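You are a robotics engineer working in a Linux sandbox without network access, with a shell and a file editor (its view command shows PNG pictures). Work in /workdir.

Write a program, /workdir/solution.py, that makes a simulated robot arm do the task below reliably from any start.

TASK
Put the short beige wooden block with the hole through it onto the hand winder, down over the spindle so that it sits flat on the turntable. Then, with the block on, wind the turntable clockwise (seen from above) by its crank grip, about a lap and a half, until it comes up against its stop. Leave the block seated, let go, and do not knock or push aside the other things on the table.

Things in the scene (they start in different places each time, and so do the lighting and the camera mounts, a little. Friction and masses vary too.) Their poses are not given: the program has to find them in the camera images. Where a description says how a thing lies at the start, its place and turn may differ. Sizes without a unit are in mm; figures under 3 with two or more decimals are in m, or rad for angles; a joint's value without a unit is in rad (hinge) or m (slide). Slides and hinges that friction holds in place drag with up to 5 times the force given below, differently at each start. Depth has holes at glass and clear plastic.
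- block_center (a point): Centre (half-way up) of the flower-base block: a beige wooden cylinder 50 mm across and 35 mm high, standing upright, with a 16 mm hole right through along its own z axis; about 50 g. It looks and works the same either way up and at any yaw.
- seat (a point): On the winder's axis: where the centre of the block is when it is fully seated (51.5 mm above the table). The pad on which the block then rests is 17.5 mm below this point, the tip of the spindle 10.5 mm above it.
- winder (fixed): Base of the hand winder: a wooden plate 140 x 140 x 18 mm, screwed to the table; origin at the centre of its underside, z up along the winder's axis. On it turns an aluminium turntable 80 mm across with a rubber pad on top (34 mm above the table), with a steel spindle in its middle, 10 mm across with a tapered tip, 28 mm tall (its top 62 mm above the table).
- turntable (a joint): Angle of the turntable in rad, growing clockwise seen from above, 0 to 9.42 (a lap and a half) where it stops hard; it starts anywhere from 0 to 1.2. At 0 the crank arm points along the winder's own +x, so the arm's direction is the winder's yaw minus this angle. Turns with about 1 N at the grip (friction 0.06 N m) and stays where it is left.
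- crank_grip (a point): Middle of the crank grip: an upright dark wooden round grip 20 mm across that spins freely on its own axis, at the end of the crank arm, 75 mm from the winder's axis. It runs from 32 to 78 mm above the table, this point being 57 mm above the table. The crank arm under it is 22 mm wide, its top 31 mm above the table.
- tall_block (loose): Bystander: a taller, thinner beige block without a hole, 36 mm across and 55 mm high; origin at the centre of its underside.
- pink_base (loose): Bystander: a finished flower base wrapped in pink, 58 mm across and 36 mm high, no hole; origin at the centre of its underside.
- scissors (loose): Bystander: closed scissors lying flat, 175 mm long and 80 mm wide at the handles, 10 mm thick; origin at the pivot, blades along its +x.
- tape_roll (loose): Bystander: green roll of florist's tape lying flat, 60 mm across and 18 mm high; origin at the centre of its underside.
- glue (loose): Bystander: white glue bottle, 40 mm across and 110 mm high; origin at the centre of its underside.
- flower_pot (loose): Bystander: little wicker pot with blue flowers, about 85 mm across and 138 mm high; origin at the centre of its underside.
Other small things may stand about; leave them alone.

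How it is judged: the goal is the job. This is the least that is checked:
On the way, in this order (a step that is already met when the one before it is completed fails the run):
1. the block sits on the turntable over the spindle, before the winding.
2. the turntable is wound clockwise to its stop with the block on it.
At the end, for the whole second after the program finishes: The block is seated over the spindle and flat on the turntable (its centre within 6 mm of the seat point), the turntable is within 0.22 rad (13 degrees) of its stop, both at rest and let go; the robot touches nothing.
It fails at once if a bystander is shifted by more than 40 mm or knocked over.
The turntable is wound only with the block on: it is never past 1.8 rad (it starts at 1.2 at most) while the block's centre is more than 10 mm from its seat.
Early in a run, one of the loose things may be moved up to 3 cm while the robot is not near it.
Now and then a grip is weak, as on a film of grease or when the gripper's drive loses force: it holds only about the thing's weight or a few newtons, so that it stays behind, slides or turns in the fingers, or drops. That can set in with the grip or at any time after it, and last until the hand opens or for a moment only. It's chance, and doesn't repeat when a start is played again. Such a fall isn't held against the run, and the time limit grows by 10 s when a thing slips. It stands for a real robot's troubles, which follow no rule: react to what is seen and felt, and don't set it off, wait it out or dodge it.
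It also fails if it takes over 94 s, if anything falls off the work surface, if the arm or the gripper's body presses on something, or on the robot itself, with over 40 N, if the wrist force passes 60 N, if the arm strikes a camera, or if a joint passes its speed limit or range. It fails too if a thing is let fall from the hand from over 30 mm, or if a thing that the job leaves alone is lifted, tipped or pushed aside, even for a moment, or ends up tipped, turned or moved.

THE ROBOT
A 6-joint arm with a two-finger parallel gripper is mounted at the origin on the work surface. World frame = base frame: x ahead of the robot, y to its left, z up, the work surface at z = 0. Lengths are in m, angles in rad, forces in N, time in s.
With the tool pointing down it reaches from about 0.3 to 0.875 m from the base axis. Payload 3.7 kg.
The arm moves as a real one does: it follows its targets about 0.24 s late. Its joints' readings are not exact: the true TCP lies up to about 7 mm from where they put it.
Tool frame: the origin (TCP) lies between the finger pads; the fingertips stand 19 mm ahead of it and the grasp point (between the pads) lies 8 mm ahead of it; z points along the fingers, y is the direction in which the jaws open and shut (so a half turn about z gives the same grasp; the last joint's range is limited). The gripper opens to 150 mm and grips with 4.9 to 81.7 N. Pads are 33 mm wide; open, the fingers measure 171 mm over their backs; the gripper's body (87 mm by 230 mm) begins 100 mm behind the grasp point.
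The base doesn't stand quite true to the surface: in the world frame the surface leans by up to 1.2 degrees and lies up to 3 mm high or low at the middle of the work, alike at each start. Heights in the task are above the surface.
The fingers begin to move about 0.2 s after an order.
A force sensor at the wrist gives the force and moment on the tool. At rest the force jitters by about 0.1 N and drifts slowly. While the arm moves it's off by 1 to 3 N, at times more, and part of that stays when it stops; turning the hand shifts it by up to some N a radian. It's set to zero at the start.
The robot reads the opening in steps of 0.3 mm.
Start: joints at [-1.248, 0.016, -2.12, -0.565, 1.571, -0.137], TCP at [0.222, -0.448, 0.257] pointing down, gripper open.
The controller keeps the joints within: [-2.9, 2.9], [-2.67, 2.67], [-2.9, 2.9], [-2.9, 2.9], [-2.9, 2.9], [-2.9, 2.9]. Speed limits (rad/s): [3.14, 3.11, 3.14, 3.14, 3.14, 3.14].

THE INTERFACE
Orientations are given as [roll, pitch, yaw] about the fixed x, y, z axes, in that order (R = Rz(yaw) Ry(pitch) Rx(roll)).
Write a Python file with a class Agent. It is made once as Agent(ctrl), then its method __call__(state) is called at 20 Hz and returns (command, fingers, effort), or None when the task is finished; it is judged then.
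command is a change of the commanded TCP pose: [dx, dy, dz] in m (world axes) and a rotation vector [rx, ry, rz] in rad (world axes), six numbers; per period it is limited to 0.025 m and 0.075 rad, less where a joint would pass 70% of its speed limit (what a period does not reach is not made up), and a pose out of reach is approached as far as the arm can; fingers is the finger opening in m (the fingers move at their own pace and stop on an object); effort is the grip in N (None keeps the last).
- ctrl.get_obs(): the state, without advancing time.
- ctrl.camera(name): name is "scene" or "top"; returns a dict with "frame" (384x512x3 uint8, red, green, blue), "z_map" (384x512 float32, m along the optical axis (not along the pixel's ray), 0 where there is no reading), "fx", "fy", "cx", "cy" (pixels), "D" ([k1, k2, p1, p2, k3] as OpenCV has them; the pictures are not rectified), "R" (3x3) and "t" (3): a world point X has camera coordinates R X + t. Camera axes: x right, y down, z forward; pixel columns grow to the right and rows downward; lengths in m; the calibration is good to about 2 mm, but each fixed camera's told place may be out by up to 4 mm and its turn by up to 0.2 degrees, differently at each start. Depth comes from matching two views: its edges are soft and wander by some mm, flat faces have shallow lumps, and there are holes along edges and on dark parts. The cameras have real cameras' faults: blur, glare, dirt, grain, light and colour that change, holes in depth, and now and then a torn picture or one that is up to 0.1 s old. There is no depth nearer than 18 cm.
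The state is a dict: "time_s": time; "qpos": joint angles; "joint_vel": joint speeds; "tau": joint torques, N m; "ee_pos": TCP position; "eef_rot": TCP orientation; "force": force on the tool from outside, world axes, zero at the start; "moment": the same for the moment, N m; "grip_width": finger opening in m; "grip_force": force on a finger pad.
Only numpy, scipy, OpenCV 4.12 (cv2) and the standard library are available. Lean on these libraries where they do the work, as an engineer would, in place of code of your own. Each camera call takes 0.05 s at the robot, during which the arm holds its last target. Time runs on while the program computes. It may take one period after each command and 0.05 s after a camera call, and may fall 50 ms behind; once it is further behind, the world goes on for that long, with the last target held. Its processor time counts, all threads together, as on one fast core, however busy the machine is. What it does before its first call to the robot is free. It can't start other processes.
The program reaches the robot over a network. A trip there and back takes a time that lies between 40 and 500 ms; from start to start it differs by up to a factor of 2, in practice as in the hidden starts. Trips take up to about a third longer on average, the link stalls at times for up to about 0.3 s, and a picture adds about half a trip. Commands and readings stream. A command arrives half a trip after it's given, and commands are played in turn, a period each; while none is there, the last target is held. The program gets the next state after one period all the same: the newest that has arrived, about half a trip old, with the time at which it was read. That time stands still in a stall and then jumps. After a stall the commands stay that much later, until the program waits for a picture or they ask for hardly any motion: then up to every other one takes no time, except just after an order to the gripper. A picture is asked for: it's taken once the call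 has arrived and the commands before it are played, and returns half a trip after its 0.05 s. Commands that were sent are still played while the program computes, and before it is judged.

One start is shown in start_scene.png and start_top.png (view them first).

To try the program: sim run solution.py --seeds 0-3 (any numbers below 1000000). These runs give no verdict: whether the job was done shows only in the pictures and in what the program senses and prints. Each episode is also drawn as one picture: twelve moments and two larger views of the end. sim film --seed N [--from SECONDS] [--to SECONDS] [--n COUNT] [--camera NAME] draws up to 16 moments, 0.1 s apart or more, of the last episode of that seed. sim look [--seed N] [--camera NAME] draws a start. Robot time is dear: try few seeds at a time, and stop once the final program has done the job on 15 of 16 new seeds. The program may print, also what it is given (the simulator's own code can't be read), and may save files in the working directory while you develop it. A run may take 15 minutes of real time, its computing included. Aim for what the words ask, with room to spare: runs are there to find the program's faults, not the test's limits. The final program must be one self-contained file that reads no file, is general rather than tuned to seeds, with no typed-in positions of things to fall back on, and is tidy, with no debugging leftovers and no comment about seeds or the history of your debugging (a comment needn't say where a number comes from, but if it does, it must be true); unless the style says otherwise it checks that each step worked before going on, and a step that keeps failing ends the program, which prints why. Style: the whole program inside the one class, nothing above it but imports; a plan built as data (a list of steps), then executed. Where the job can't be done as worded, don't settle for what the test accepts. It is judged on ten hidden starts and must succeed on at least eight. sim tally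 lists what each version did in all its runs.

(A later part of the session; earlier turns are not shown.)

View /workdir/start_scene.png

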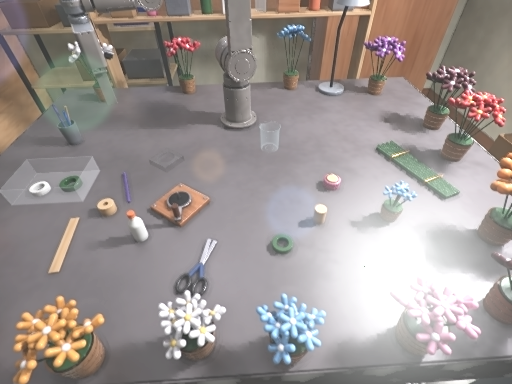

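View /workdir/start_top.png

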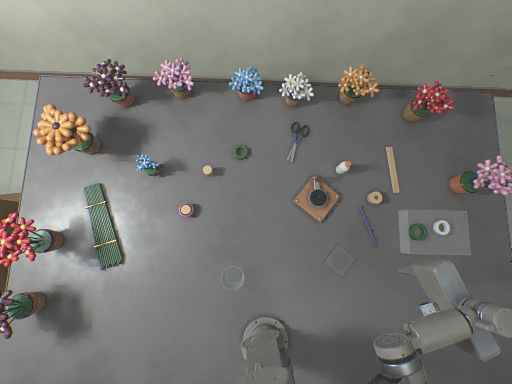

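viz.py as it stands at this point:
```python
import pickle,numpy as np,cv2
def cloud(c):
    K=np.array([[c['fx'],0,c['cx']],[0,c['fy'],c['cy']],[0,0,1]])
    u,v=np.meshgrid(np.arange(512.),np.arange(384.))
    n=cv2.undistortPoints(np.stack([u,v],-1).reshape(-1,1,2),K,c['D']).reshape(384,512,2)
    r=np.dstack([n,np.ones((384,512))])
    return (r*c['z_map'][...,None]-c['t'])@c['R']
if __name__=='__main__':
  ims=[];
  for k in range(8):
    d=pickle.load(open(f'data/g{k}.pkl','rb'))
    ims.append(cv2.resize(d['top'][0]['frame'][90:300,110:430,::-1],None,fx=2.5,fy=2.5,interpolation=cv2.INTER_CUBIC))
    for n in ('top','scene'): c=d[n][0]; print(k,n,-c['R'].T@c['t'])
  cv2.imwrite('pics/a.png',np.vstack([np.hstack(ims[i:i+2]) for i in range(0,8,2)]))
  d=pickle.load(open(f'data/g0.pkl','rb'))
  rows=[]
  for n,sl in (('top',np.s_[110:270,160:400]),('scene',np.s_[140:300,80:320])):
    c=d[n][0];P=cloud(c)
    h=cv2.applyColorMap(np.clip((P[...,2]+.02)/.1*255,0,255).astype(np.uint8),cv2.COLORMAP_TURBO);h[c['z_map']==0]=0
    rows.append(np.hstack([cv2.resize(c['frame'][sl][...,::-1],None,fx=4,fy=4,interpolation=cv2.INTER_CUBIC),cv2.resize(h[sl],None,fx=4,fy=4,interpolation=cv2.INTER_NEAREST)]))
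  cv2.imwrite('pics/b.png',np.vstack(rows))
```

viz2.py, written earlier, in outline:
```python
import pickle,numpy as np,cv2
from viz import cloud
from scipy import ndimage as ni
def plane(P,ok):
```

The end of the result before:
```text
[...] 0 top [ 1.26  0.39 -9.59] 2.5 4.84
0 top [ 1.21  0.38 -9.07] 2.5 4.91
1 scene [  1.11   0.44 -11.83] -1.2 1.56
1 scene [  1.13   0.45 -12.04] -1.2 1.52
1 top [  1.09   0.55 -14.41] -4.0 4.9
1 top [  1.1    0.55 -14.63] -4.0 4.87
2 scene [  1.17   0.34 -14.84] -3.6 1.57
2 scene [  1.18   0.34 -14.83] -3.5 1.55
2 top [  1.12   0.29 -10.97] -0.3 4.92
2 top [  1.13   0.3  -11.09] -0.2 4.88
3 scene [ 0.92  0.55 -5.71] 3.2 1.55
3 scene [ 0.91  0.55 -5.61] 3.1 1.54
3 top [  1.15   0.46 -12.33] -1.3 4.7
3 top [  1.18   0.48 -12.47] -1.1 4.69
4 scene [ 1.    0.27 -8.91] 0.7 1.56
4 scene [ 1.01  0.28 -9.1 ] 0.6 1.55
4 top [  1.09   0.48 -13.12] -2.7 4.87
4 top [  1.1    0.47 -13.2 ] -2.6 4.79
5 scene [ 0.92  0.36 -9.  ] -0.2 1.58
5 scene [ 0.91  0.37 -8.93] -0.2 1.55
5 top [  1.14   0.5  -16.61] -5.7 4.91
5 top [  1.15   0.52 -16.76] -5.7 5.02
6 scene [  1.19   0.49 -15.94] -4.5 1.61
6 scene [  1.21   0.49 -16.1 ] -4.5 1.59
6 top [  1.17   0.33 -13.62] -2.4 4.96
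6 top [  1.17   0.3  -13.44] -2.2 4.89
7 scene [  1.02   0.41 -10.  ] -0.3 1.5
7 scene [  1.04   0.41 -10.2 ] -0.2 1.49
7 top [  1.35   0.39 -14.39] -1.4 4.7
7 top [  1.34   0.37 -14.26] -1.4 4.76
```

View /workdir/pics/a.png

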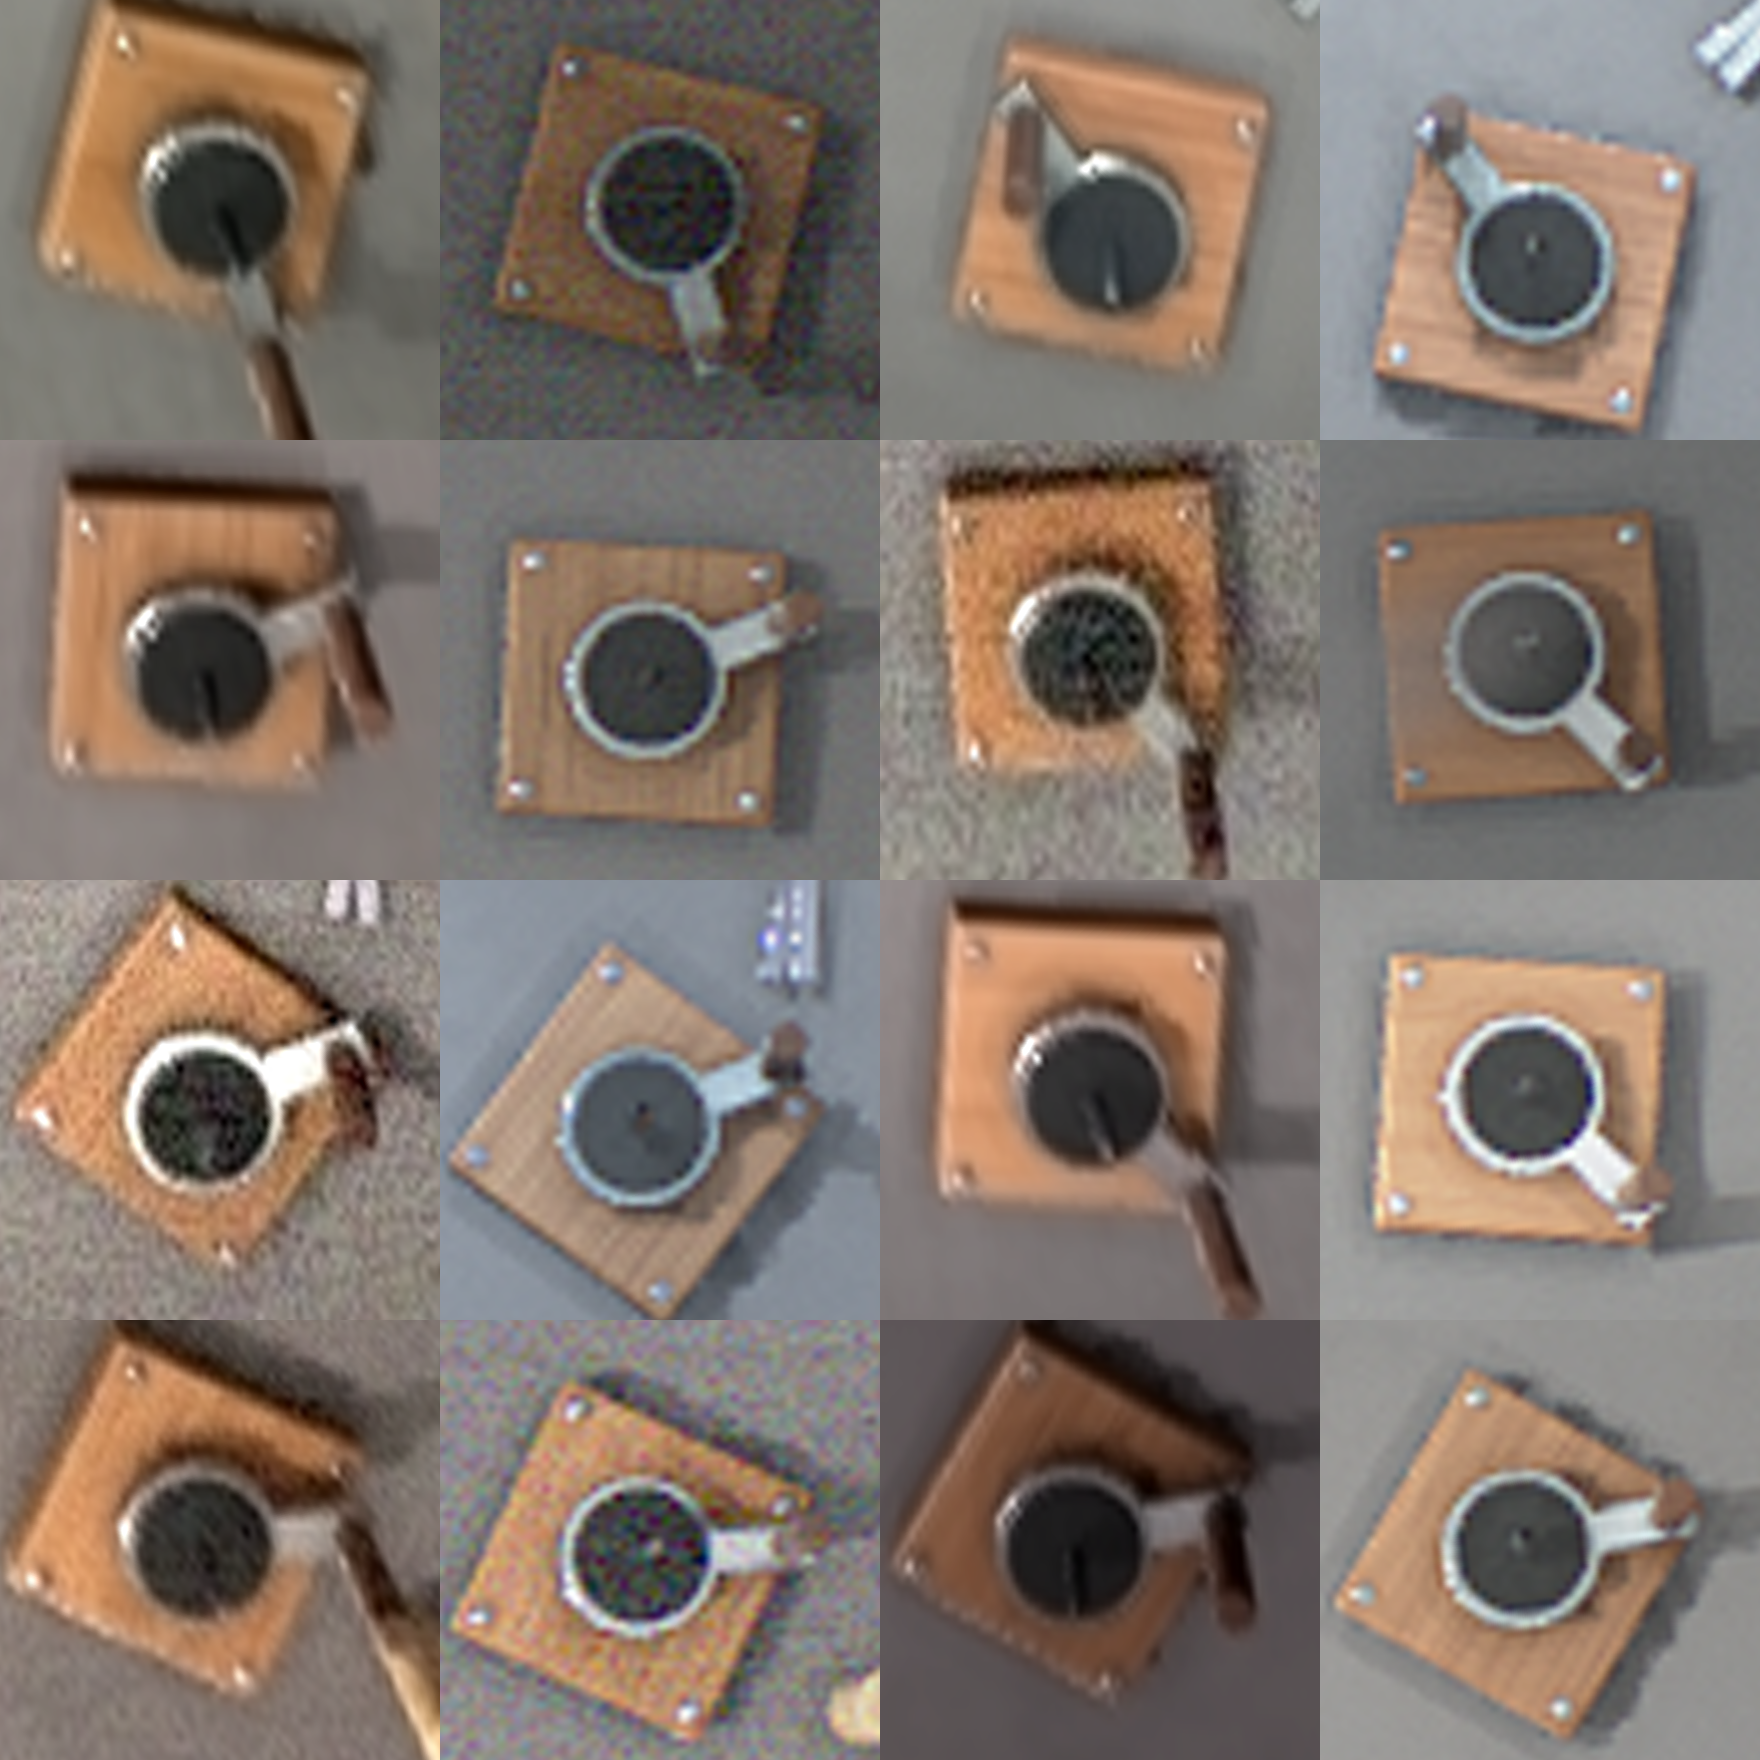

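```bash
cd /workdir; cat > exp1.py <<'E'
import numpy as np, pickle
from scipy.spatial.transform import Rotation as Ro
class Agent:
    def __init__(s, ctrl):
        s.c=ctrl; s.g=s.run(); s.w=.15; s.log=[]; s.pics=[]
        st=ctrl.get_obs(); s.p=st['ee_pos'].copy(); s.R=Ro.from_euler('xyz',st['eef_rot'])
    def __call__(s, st):
        s.st=st; s.log.append((st,s.p.copy(),s.w))
        return next(s.g,None)
    def step(s,p,R):
        d=np.r_[p-s.p,(R*s.R.inv()).as_rotvec()]; s.p=np.array(p); s.R=R
        return d,s.w,30.
    def move(s,p,yaw,T):
        p0=s.p.copy();R0=s.R;rv=(Ro.from_euler('xyz',[np.pi,0,yaw])*R0.inv()).as_rotvec();n=int(T*20)
        for i in range(1,n+1):
            u=i/n;u=u*u*(3-2*u)
            yield s.step(p0+u*(np.array(p)-p0),Ro.from_rotvec(u*rv)*R0)
    def wait(s,T):
        for i in range(int(T*20)): yield s.step(s.p,s.R)
    def snap(s):
        yield from s.wait(.9)
        s.pics.append(dict(st=s.st,p=s.p.copy(),scene=[s.c.camera('scene') for i in range(2)],top=[s.c.camera('top')]))
        print(s.st['time_s'],np.round((s.st['ee_pos']-s.p)*1000,2),s.st['force'].round(2),s.st['grip_width'],s.st['grip_force'])
    def run(s):
        s.w=.08
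        yield from s.move([.42,.05,.25],0,2.5)
        yield from s.move([.42,.05,.10],0,1)
        yield from s.snap()
        yield from s.move([.42,.05,.10],1.57,1.5)
        yield from s.snap()
        yield from s.move([.42,.05,.10],.7,1.2)
        yield from s.snap()
        s.w=.0
        yield from s.move([.42,.05,.10],0,1.2)
        yield from s.snap()
        s.w=.08
        yield from s.move([.58,-.15,.12],0,1.5)
        yield from s.snap()
        yield from s.move([.55,.22,.12],0,2)
        yield from s.snap()
        pickle.dump((s.log,s.pics),open('/workdir/data/e1.pkl','wb'))
E
sim run exp1.py --seeds 0; cat > v3.py <<'E'
import pickle,numpy as np,cv2
from viz import cloud
log,pics=pickle.load(open('data/e1.pkl','rb'))
rows=[]
for q in pics:
    c=q['scene'][0];X=c['R']@q['st']['ee_pos']+c['t'];u=int(X[0]/X[2]*c['fx']+c['cx']);v=int(X[1]/X[2]*c['fy']+c['cy'])
    sl=np.s_[v-65:v+25,u-55:u+55];P=cloud(c)
    h=cv2.applyColorMap(np.clip((P[...,0]-q['p'][0]+.06)/.12*255,0,255).astype(np.uint8),cv2.COLORMAP_TURBO);h[c['z_map']==0]=0
    rows.append(np.hstack([cv2.resize(c['frame'][sl][...,::-1],None,fx=4,fy=4,interpolation=cv2.INTER_CUBIC),cv2.resize(h[sl],None,fx=4,fy=4,interpolation=cv2.INTER_NEAREST)]))
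cv2.imwrite('pics/a.png',np.vstack([np.hstack(rows[i:i+2]) for i in range(0,6,2)]))
for st,p,w in log[40:95:2]: print(round(st['time_s'],2),(p*1000).round(1),(st['ee_pos']*1000).round(1),st['force'].round(1))
E
python3 v3.py
```

View /workdir/pics/a.png

```text
seed 0: ran (22.92 s)
  peaks (forces smoothed over 0.04 s; joint_speed as a share of its limit): {'wrist_N': 0.78, 'joint_speed': 0.47}
  printed:
    4.325 [ 0.27 -0.13  0.65] [-2.31 -0.73 -0.19] 0.07986399999999999 0.0
    7.6083 [-0.31  0.06 -0.08] [-1.68 -3.87 -0.04] 0.07986399999999999 0.0
    10.5917 [ 0.33 -0.21  0.45] [-2.49 -2.13  0.16] 0.07986399999999999 0.0
    13.5667 [-0.02 -0.14  0.19] [-2.48 -0.67  0.02] 0.000596 0.0
    16.8667 [-0.08 -0.    0.22] [-2.13 -0.62 -0.09] 0.07986399999999999 0.0
    20.65 [ 0.09 -0.39  0.23] [-2.01 -0.78  0.03] 0.07986399999999999 0.0
seed 0 drawn, picture: /workdir/pics/film_9_0.png
1 run
1.93 [399.4  -1.8 250.8] [362.9 -96.6 252.8] [0.1 0.5 0. ]
2.02 [406.4  15.8 250.5] [372.2 -72.4 252.3] [-1.5 -0.6  0.2]
2.12 [412.1  30.2 250.3] [382.5 -45.7 252. ] [-3.   0.2  0.6]
2.22 [416.4  41.  250.1] [390.4 -25.  251.7] [-3.4 -1.4  0.6]
2.33 [419.1  47.7 250. ] [398.7  -3.1 251.4] [-1.7  1.2  0.8]
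2.42 [420.  50. 250.] [404.7  12.8 251.1] [-1.6  0.  -0.1]
2.52 [420.   50.  245.8] [410.   27.1 250.8] [-2.9 -0.8 -0.5]
2.62 [420.   50.  234.4] [414.1  37.6 250.7] [-2.2 -0.5 -0.4]
2.73 [420.   50.  217.6] [417.3  44.3 250.4] [-1.6  0.2 -1. ]
2.82 [420.   50.  197.2] [419.4  47.  249. ] [-2.  -0.5  0.2]
2.92 [420.  50. 175.] [420.8  48.3 243.2] [-1.1 -0.7  0.4]
3.02 [420.   50.  152.8] [421.3  48.9 230.3] [-2.5 -2.   2.3]
3.12 [420.   50.  132.4] [421.8  49.2 215.4] [-1.5 -0.6 -0.2]
3.22 [420.   50.  115.6] [422.1  49.3 196. ] [-2.8 -2.3  1. ]
3.33 [420.   50.  104.2] [422.3  49.3 173.1] [-0.7 -2.4 -0.5]
3.42 [420.  50. 100.] [422.1  49.4 152.1] [-3.  -0.8  0.7]
3.52 [420.  50. 100.] [421.5  49.4 133. ] [-1.3 -0.8 -1.4]
3.62 [420.  50. 100.] [420.6  49.4 117.7] [-2.9 -1.2 -2.2]
3.72 [420.  50. 100.] [419.8  49.5 108.4] [-2.7 -1.  -0.7]
3.82 [420.  50. 100.] [419.7  49.5 103.5] [-1.6 -0.7 -0.5]
3.92 [420.  50. 100.] [420.2  49.6 102.1] [-2.1 -0.7 -0.6]
4.03 [420.  50. 100.] [420.5  49.7 101.6] [-2.4 -0.6  0. ]
4.12 [420.  50. 100.] [420.5  49.8 101.3] [-2.1 -1.  -0. ]
4.22 [420.  50. 100.] [420.4  49.8 100.9] [-2.2 -1.   0.1]
4.33 [420.  50. 100.] [420.3  49.9 100.6] [-2.3 -0.7 -0.2]
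5.31 [420.  50. 100.] [420.1  49.9 100.2] [-2.3 -0.8 -0.2]
5.4 [420.  50. 100.] [420.1  49.9 100.2] [-2.3 -0.6 -0.2]
5.5 [420.  50. 100.] [420.   49.9 100.2] [-2.5 -0.9 -0.2]
```

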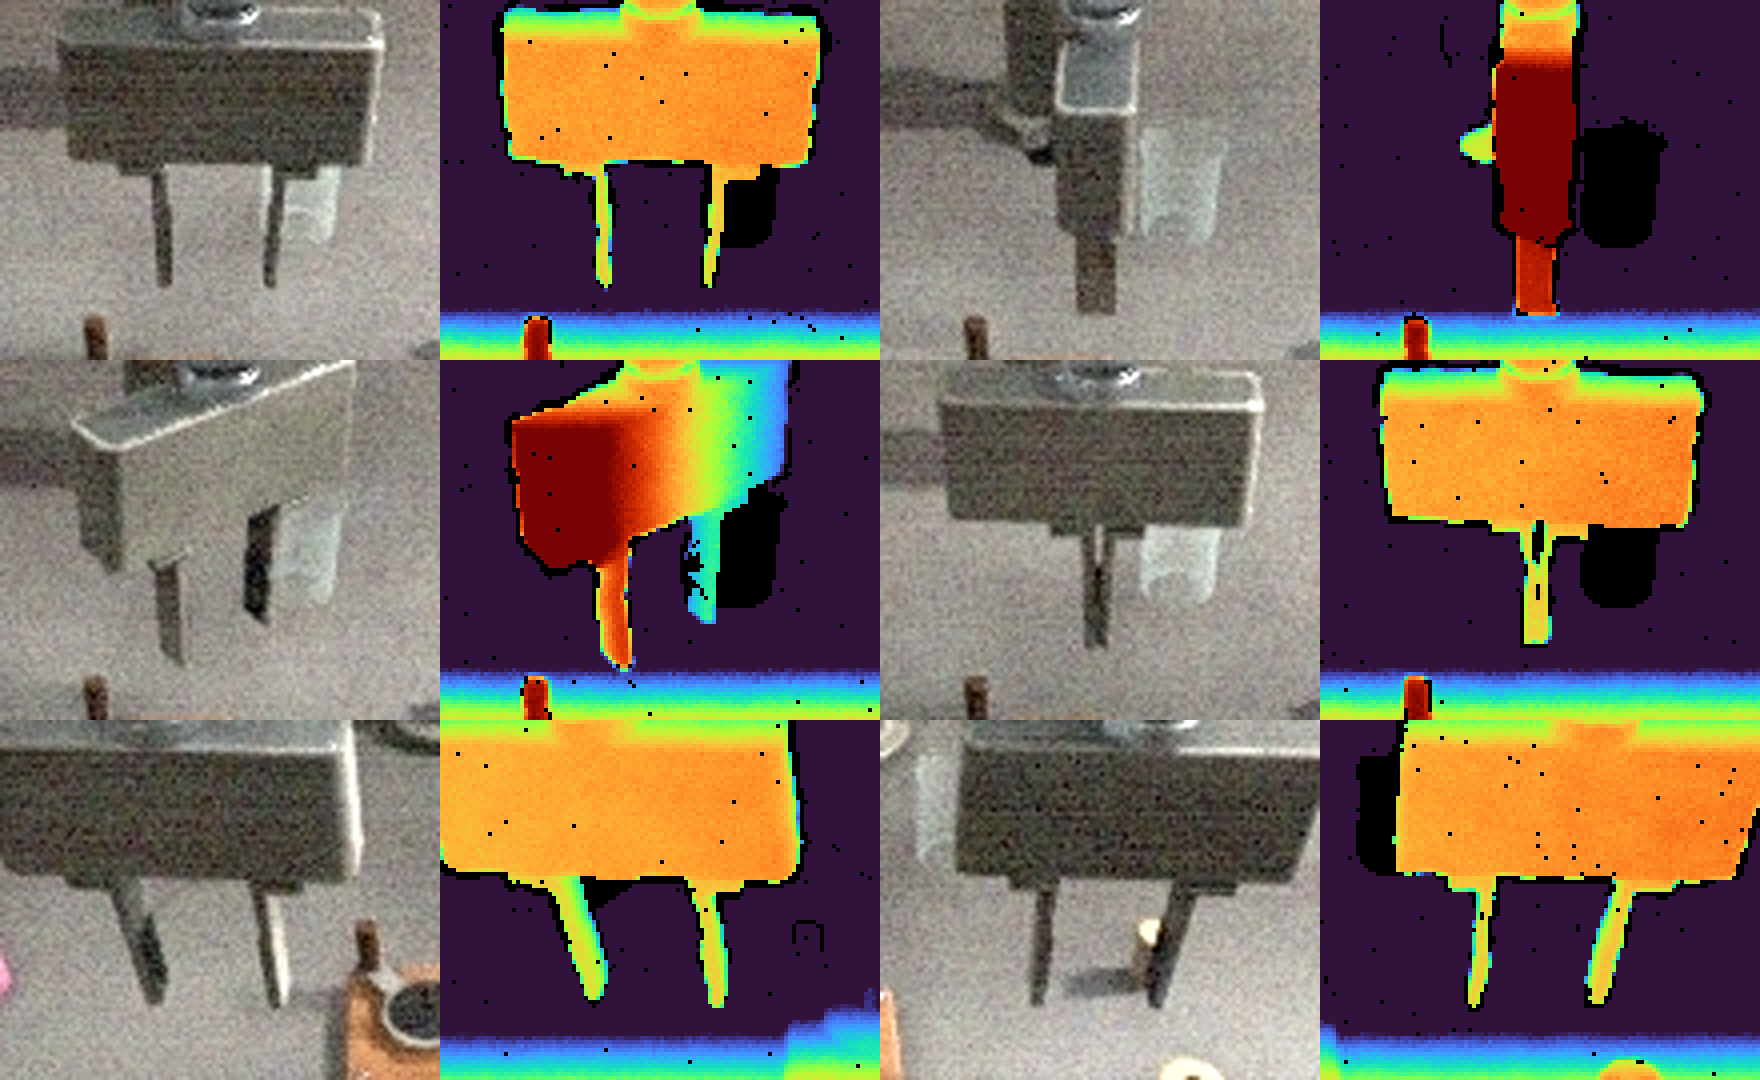

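```bash
cd /workdir; cat > v4.py <<'E'
import pickle,numpy as np,cv2
from viz import cloud
from scipy.spatial.transform import Rotation as Ro
log,pics=pickle.load(open('data/e1.pkl','rb'))
rows=[]
for q in pics:
    R=Ro.from_euler('xyz',q['st']['eef_rot']).as_matrix()
    T=np.vstack([((cloud(c)-q['st']['ee_pos'])@R)[c['z_map']>0] for c in q['scene']])*1000
    T=T[(abs(T[:,0])<70)&(abs(T[:,1])<130)&(T[:,2]>-130)&(T[:,2]<35)]
    im=np.full((540,1200,3),255,np.uint8)
    for g in range(-130,131,10):
        col=(0,0,255) if g==0 else (220,220,220)
        cv2.line(im,(390+3*g,0),(390+3*g,540),col);cv2.line(im,(0,400+3*g),(1200,400+3*g),col)
        if abs(g)<70:cv2.line(im,(1000+3*g,0),(1000+3*g,540),col)
    for x,y,z in T:
        cv2.circle(im,(int(390+3*y),int(400+3*z)),1,(0,0,0),-1);cv2.circle(im,(int(1000+3*x),int(400+3*z)),1,(0,0,0),-1)
    rows.append(im)
cv2.imwrite('pics/a.png',np.vstack([np.hstack(rows[i:i+2]) for i in range(0,6,2)]))
E
python3 v4.py
```

View /workdir/pics/a.png

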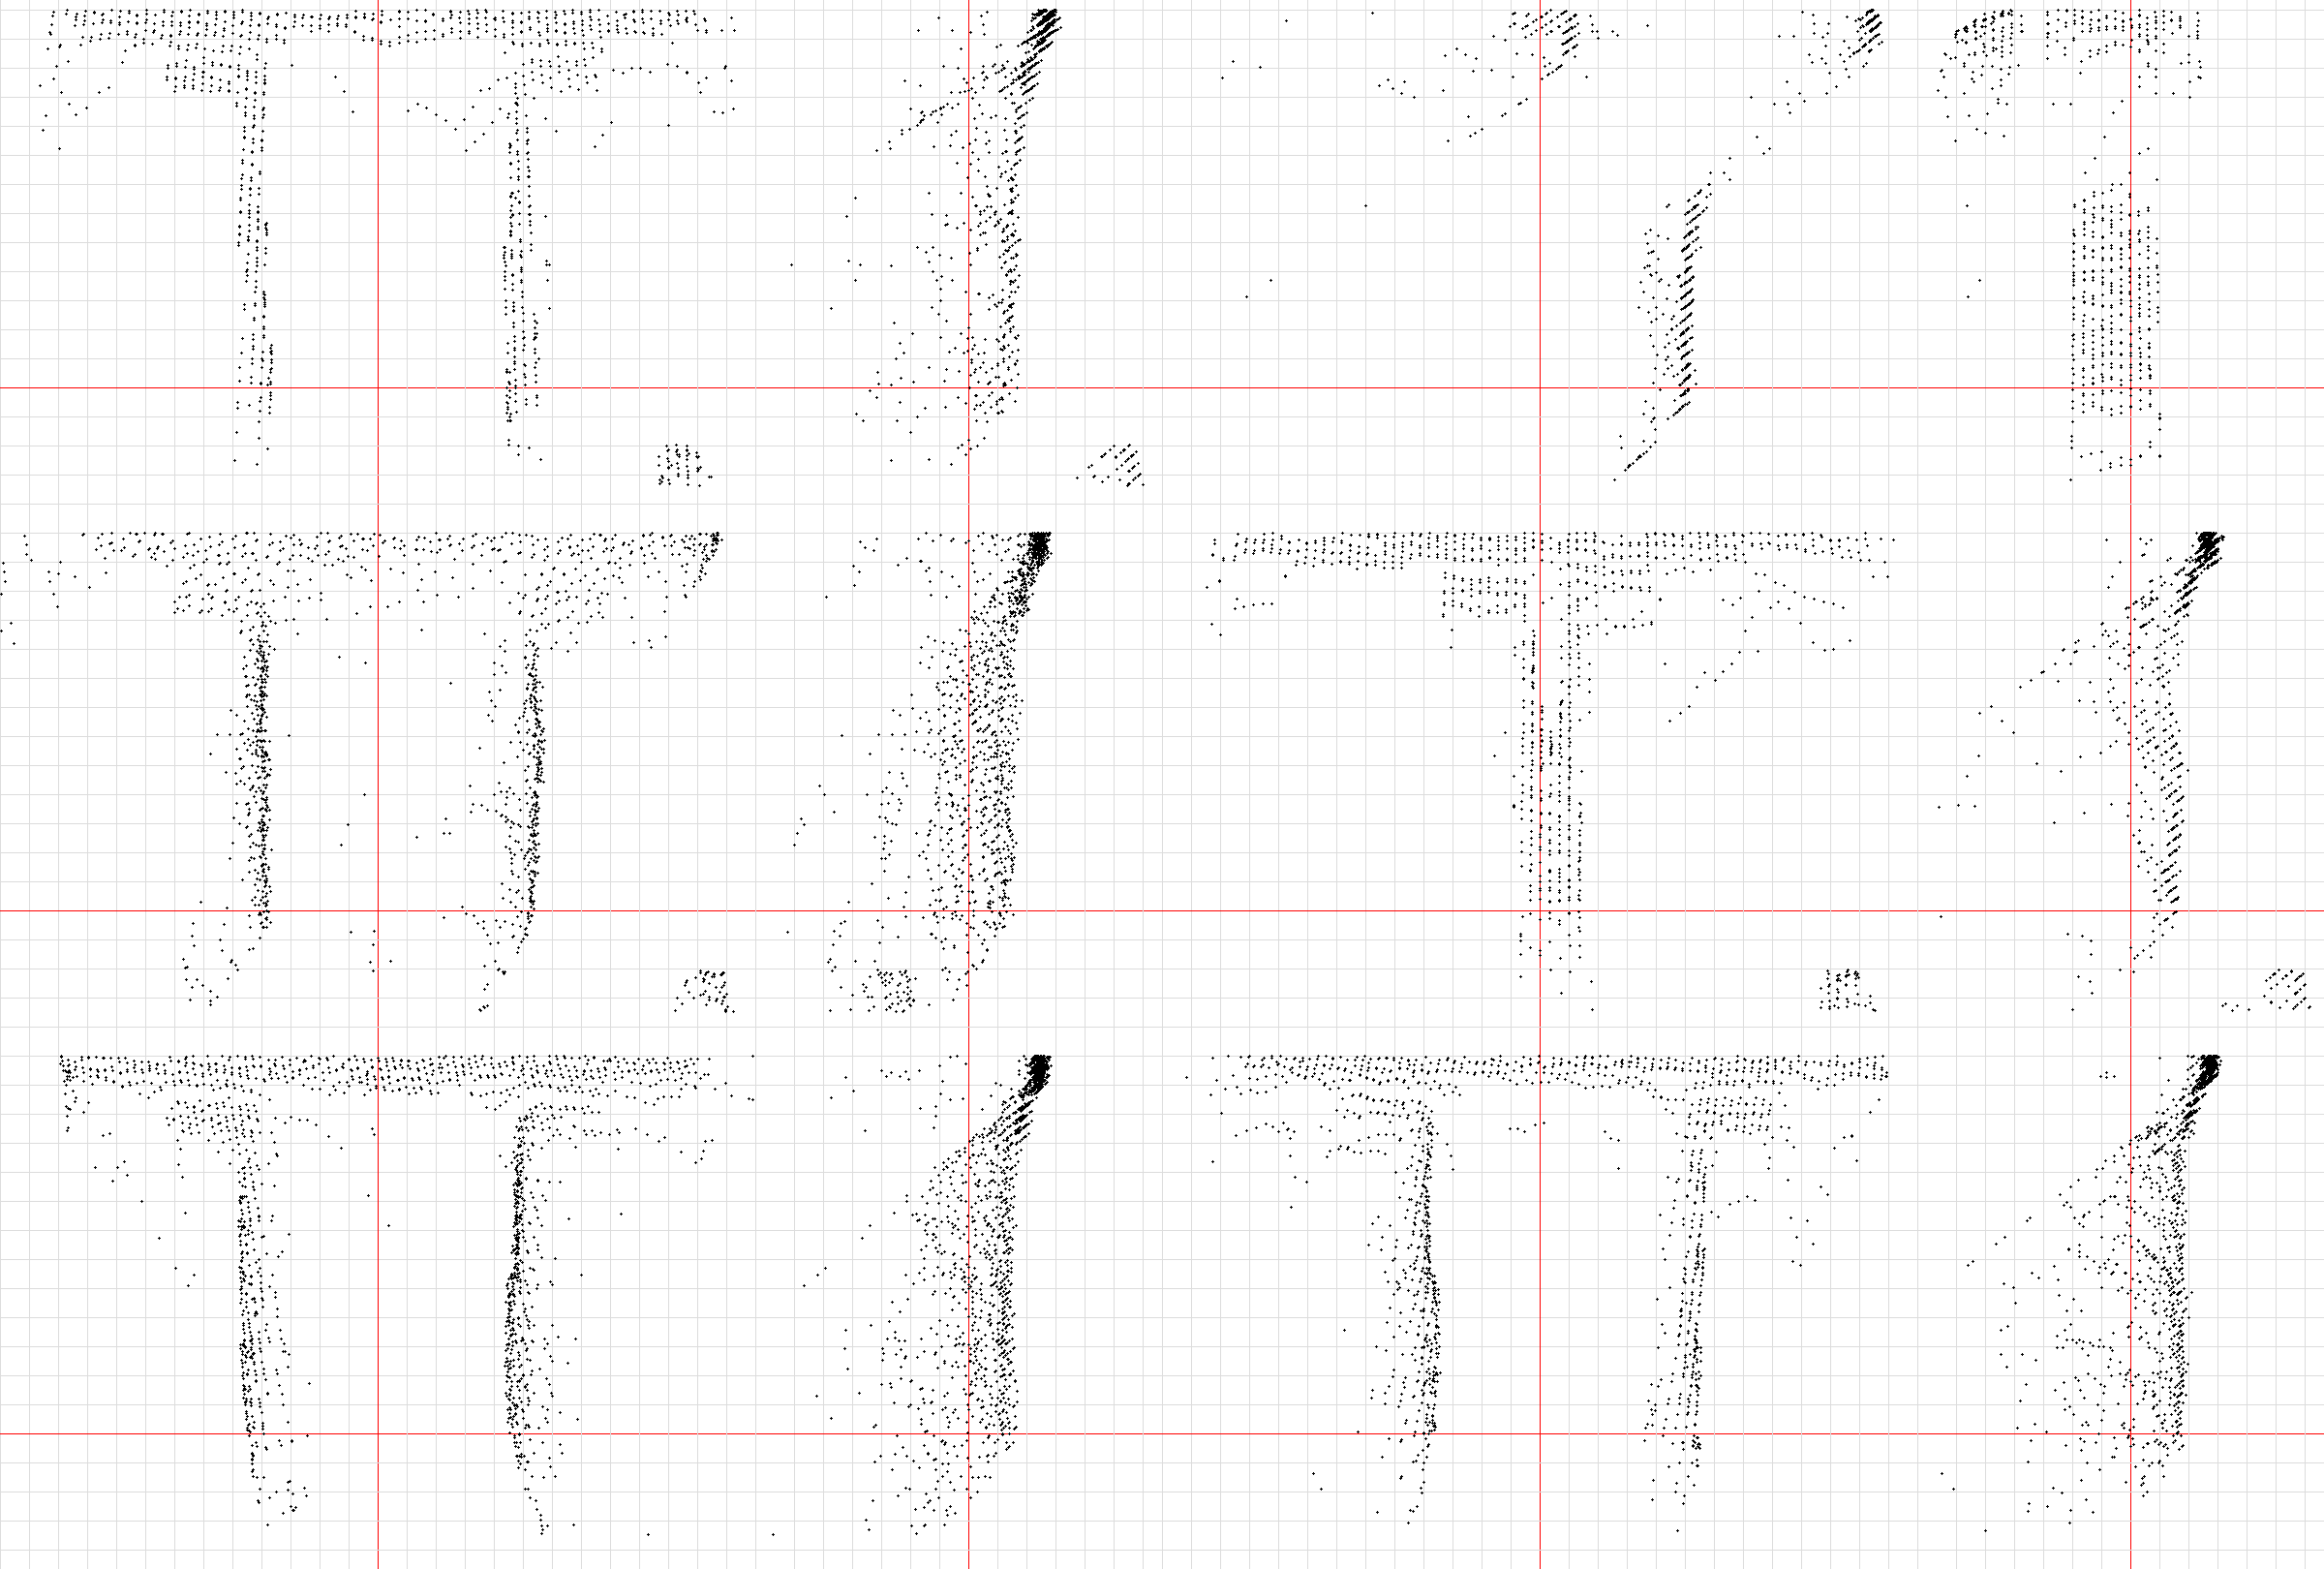

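```bash
cd /workdir; python3 - <<'E'
s=open('exp1.py').read()
s=s[:s.index("    def run(s):")]+'''    def run(s):
        import os
        s.w=.08
        yield from s.move([.57,.07,.25],0,2.5)
        yield from s.move([.57,.07,.05],0,1.2)
        yield from s.snap()
        f0=s.st['force']
        while s.st['force'][2]-f0[2]<4 and s.p[2]>-.005:
            yield s.step(s.p-[0,0,.0005],s.R)
        yield from s.snap()
        for i in range(3):
            yield from s.move(s.p+[0,0,.002],0,.2)
            yield from s.wait(.8)
            print(s.p[2],s.st['ee_pos'][2],s.st['force']-f0)
        pickle.dump((s.log,s.pics),open('/workdir/data/e2_%d.pkl'%len(os.listdir('/workdir/data')),'wb'))
'''
open('exp2.py','w').write(s)
E
sim run exp2.py --seeds 0; sim run exp2.py --seeds 5; cat > v5.py <<'E'
import pickle,numpy as np,glob
from viz import cloud
from viz2 import plane
for f in sorted(glob.glob('data/e2_*')):
    log,pics=pickle.load(open(f,'rb'))
    for st,p,w in log[-110:-55:2]: print(round(st['time_s'],2),(p*1000).round(1),(st['ee_pos']*1000).round(1),st['force'].round(1))
    c=pics[0]['scene'][0];P=cloud(c);co,_=plane(P,c['z_map']>0);print('table',co@[.57,.07,1])
E
python3 v5.py
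```

```text
seed 0: ran (12.5 s)
  peaks (forces smoothed over 0.04 s; joint_speed as a share of its limit): {'wrist_N': 32.54, 'joint_speed': 0.27}
  printed:
    4.5167 [ 0.21 -0.14  0.64] [-2.25 -0.72 -0.29] 0.07986399999999999 0.0
    7.15 [ 1.82 -1.97  3.14] [-16.72  -4.7   28.74] 0.080162 14.412739387335023
    0.04349999999999998 0.04504358765024179 [-5.51991999 -4.96772132 18.76596162]
    0.045499999999999985 0.04561329327871881 [ 1.49314584 -2.81277213  5.57559604]
    0.04749999999999999 0.04752164231462698 [ 0.06539352 -0.22359208  0.39197001]
seed 0 drawn, picture: /workdir/pics/film_10_0.png
1 run
seed 5: stopped at 7.72 s: the force at the wrist passed 60 N (7.72 s)
  peaks (forces smoothed over 0.04 s; joint_speed as a share of its limit): {'wrist_N': 60.11, 'joint_speed': 0.27}
  printed:
    4.55 [ 0.17 -0.14  0.53] [-0.57 -0.87  0.07] 0.07986399999999999 0.0
seed 5 drawn, picture: /workdir/pics/film_11_5.png
1 run
3.82 [570.  70.  50.] [569.9  69.3  68.3] [-1.  -0.7 -0.8]
3.92 [570.  70.  50.] [569.4  69.3  58.2] [-2.  -0.7 -1.6]
4.03 [570.  70.  50.] [569.7  69.5  53.6] [-2.6 -0.3 -0.2]
4.12 [570.  70.  50.] [570.3  69.6  52.5] [-2.  -1.  -0.1]
4.22 [570.  70.  50.] [570.5  69.8  51.8] [-2.1 -1.   0.1]
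4.33 [570.  70.  50.] [570.4  69.8  51.3] [-2.3 -0.7 -0.2]
4.42 [570.  70.  50.] [570.3  69.9  50.9] [-2.4 -0.5 -0.1]
4.52 [570.  70.  50.] [570.2  69.9  50.6] [-2.2 -0.7 -0.3]
5.5 [570.  70.  49.] [570.   69.8  50.2] [-2.3 -0.8 -0.2]
5.61 [570.  70.  48.] [570.   69.8  50.2] [-2.1 -0.7  0.1]
5.7 [570.  70.  47.] [570.1  69.8  50.2] [-2.4 -0.7  0.1]
5.81 [570.  70.  46.] [570.1  69.8  49.8] [-2.  -0.6  0.1]
5.91 [570.  70.  45.] [570.   69.8  48.9] [-2.  -0.8  0. ]
6.0 [570.  70.  44.] [570.   69.8  48.1] [-1.7 -0.6  0.4]
6.11 [570.  70.  43.] [570.   69.8  47. ] [-2.1 -0.7  0.1]
6.2 [570.  70.  42.] [570.   69.8  46.1] [-2.3 -0.7  0.2]
6.3 [570.   70.   41.5] [570.3  69.8  45.5] [-8.1 -0.5 10.4]
6.4 [570.   70.   41.5] [570.7  69.3  45.3] [-10.3  -1.5  15.4]
6.5 [570.   70.   41.5] [571.2  68.8  45. ] [-13.1  -2.9  21.6]
6.61 [570.   70.   41.5] [571.5  68.3  44.8] [-15.   -3.9  25.9]
6.7 [570.   70.   41.5] [571.7  68.2  44.7] [-15.7  -4.4  27.8]
6.8 [570.   70.   41.5] [571.8  68.1  44.7] [-16.3  -4.5  28.5]
6.9 [570.   70.   41.5] [571.8  68.   44.6] [-16.7  -4.8  28.9]
7.0 [570.   70.   41.5] [571.8  68.   44.6] [-16.6  -4.4  28.8]
7.11 [570.   70.   41.5] [571.8  68.   44.6] [-16.8  -4.6  28.8]
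8.08 [570.   70.   41.8] [571.8  68.   44.6] [-16.5  -4.7  28.9]
8.18 [570.   70.   43.2] [571.8  68.   44.6] [-16.6  -4.8  28.9]
8.28 [570.   70.   43.5] [571.8  68.   44.6] [-16.7  -4.7  28.8]
table 0.0041154478681494
```

View /workdir/pics/film_10_0.png

View /workdir/pics/film_11_5.png

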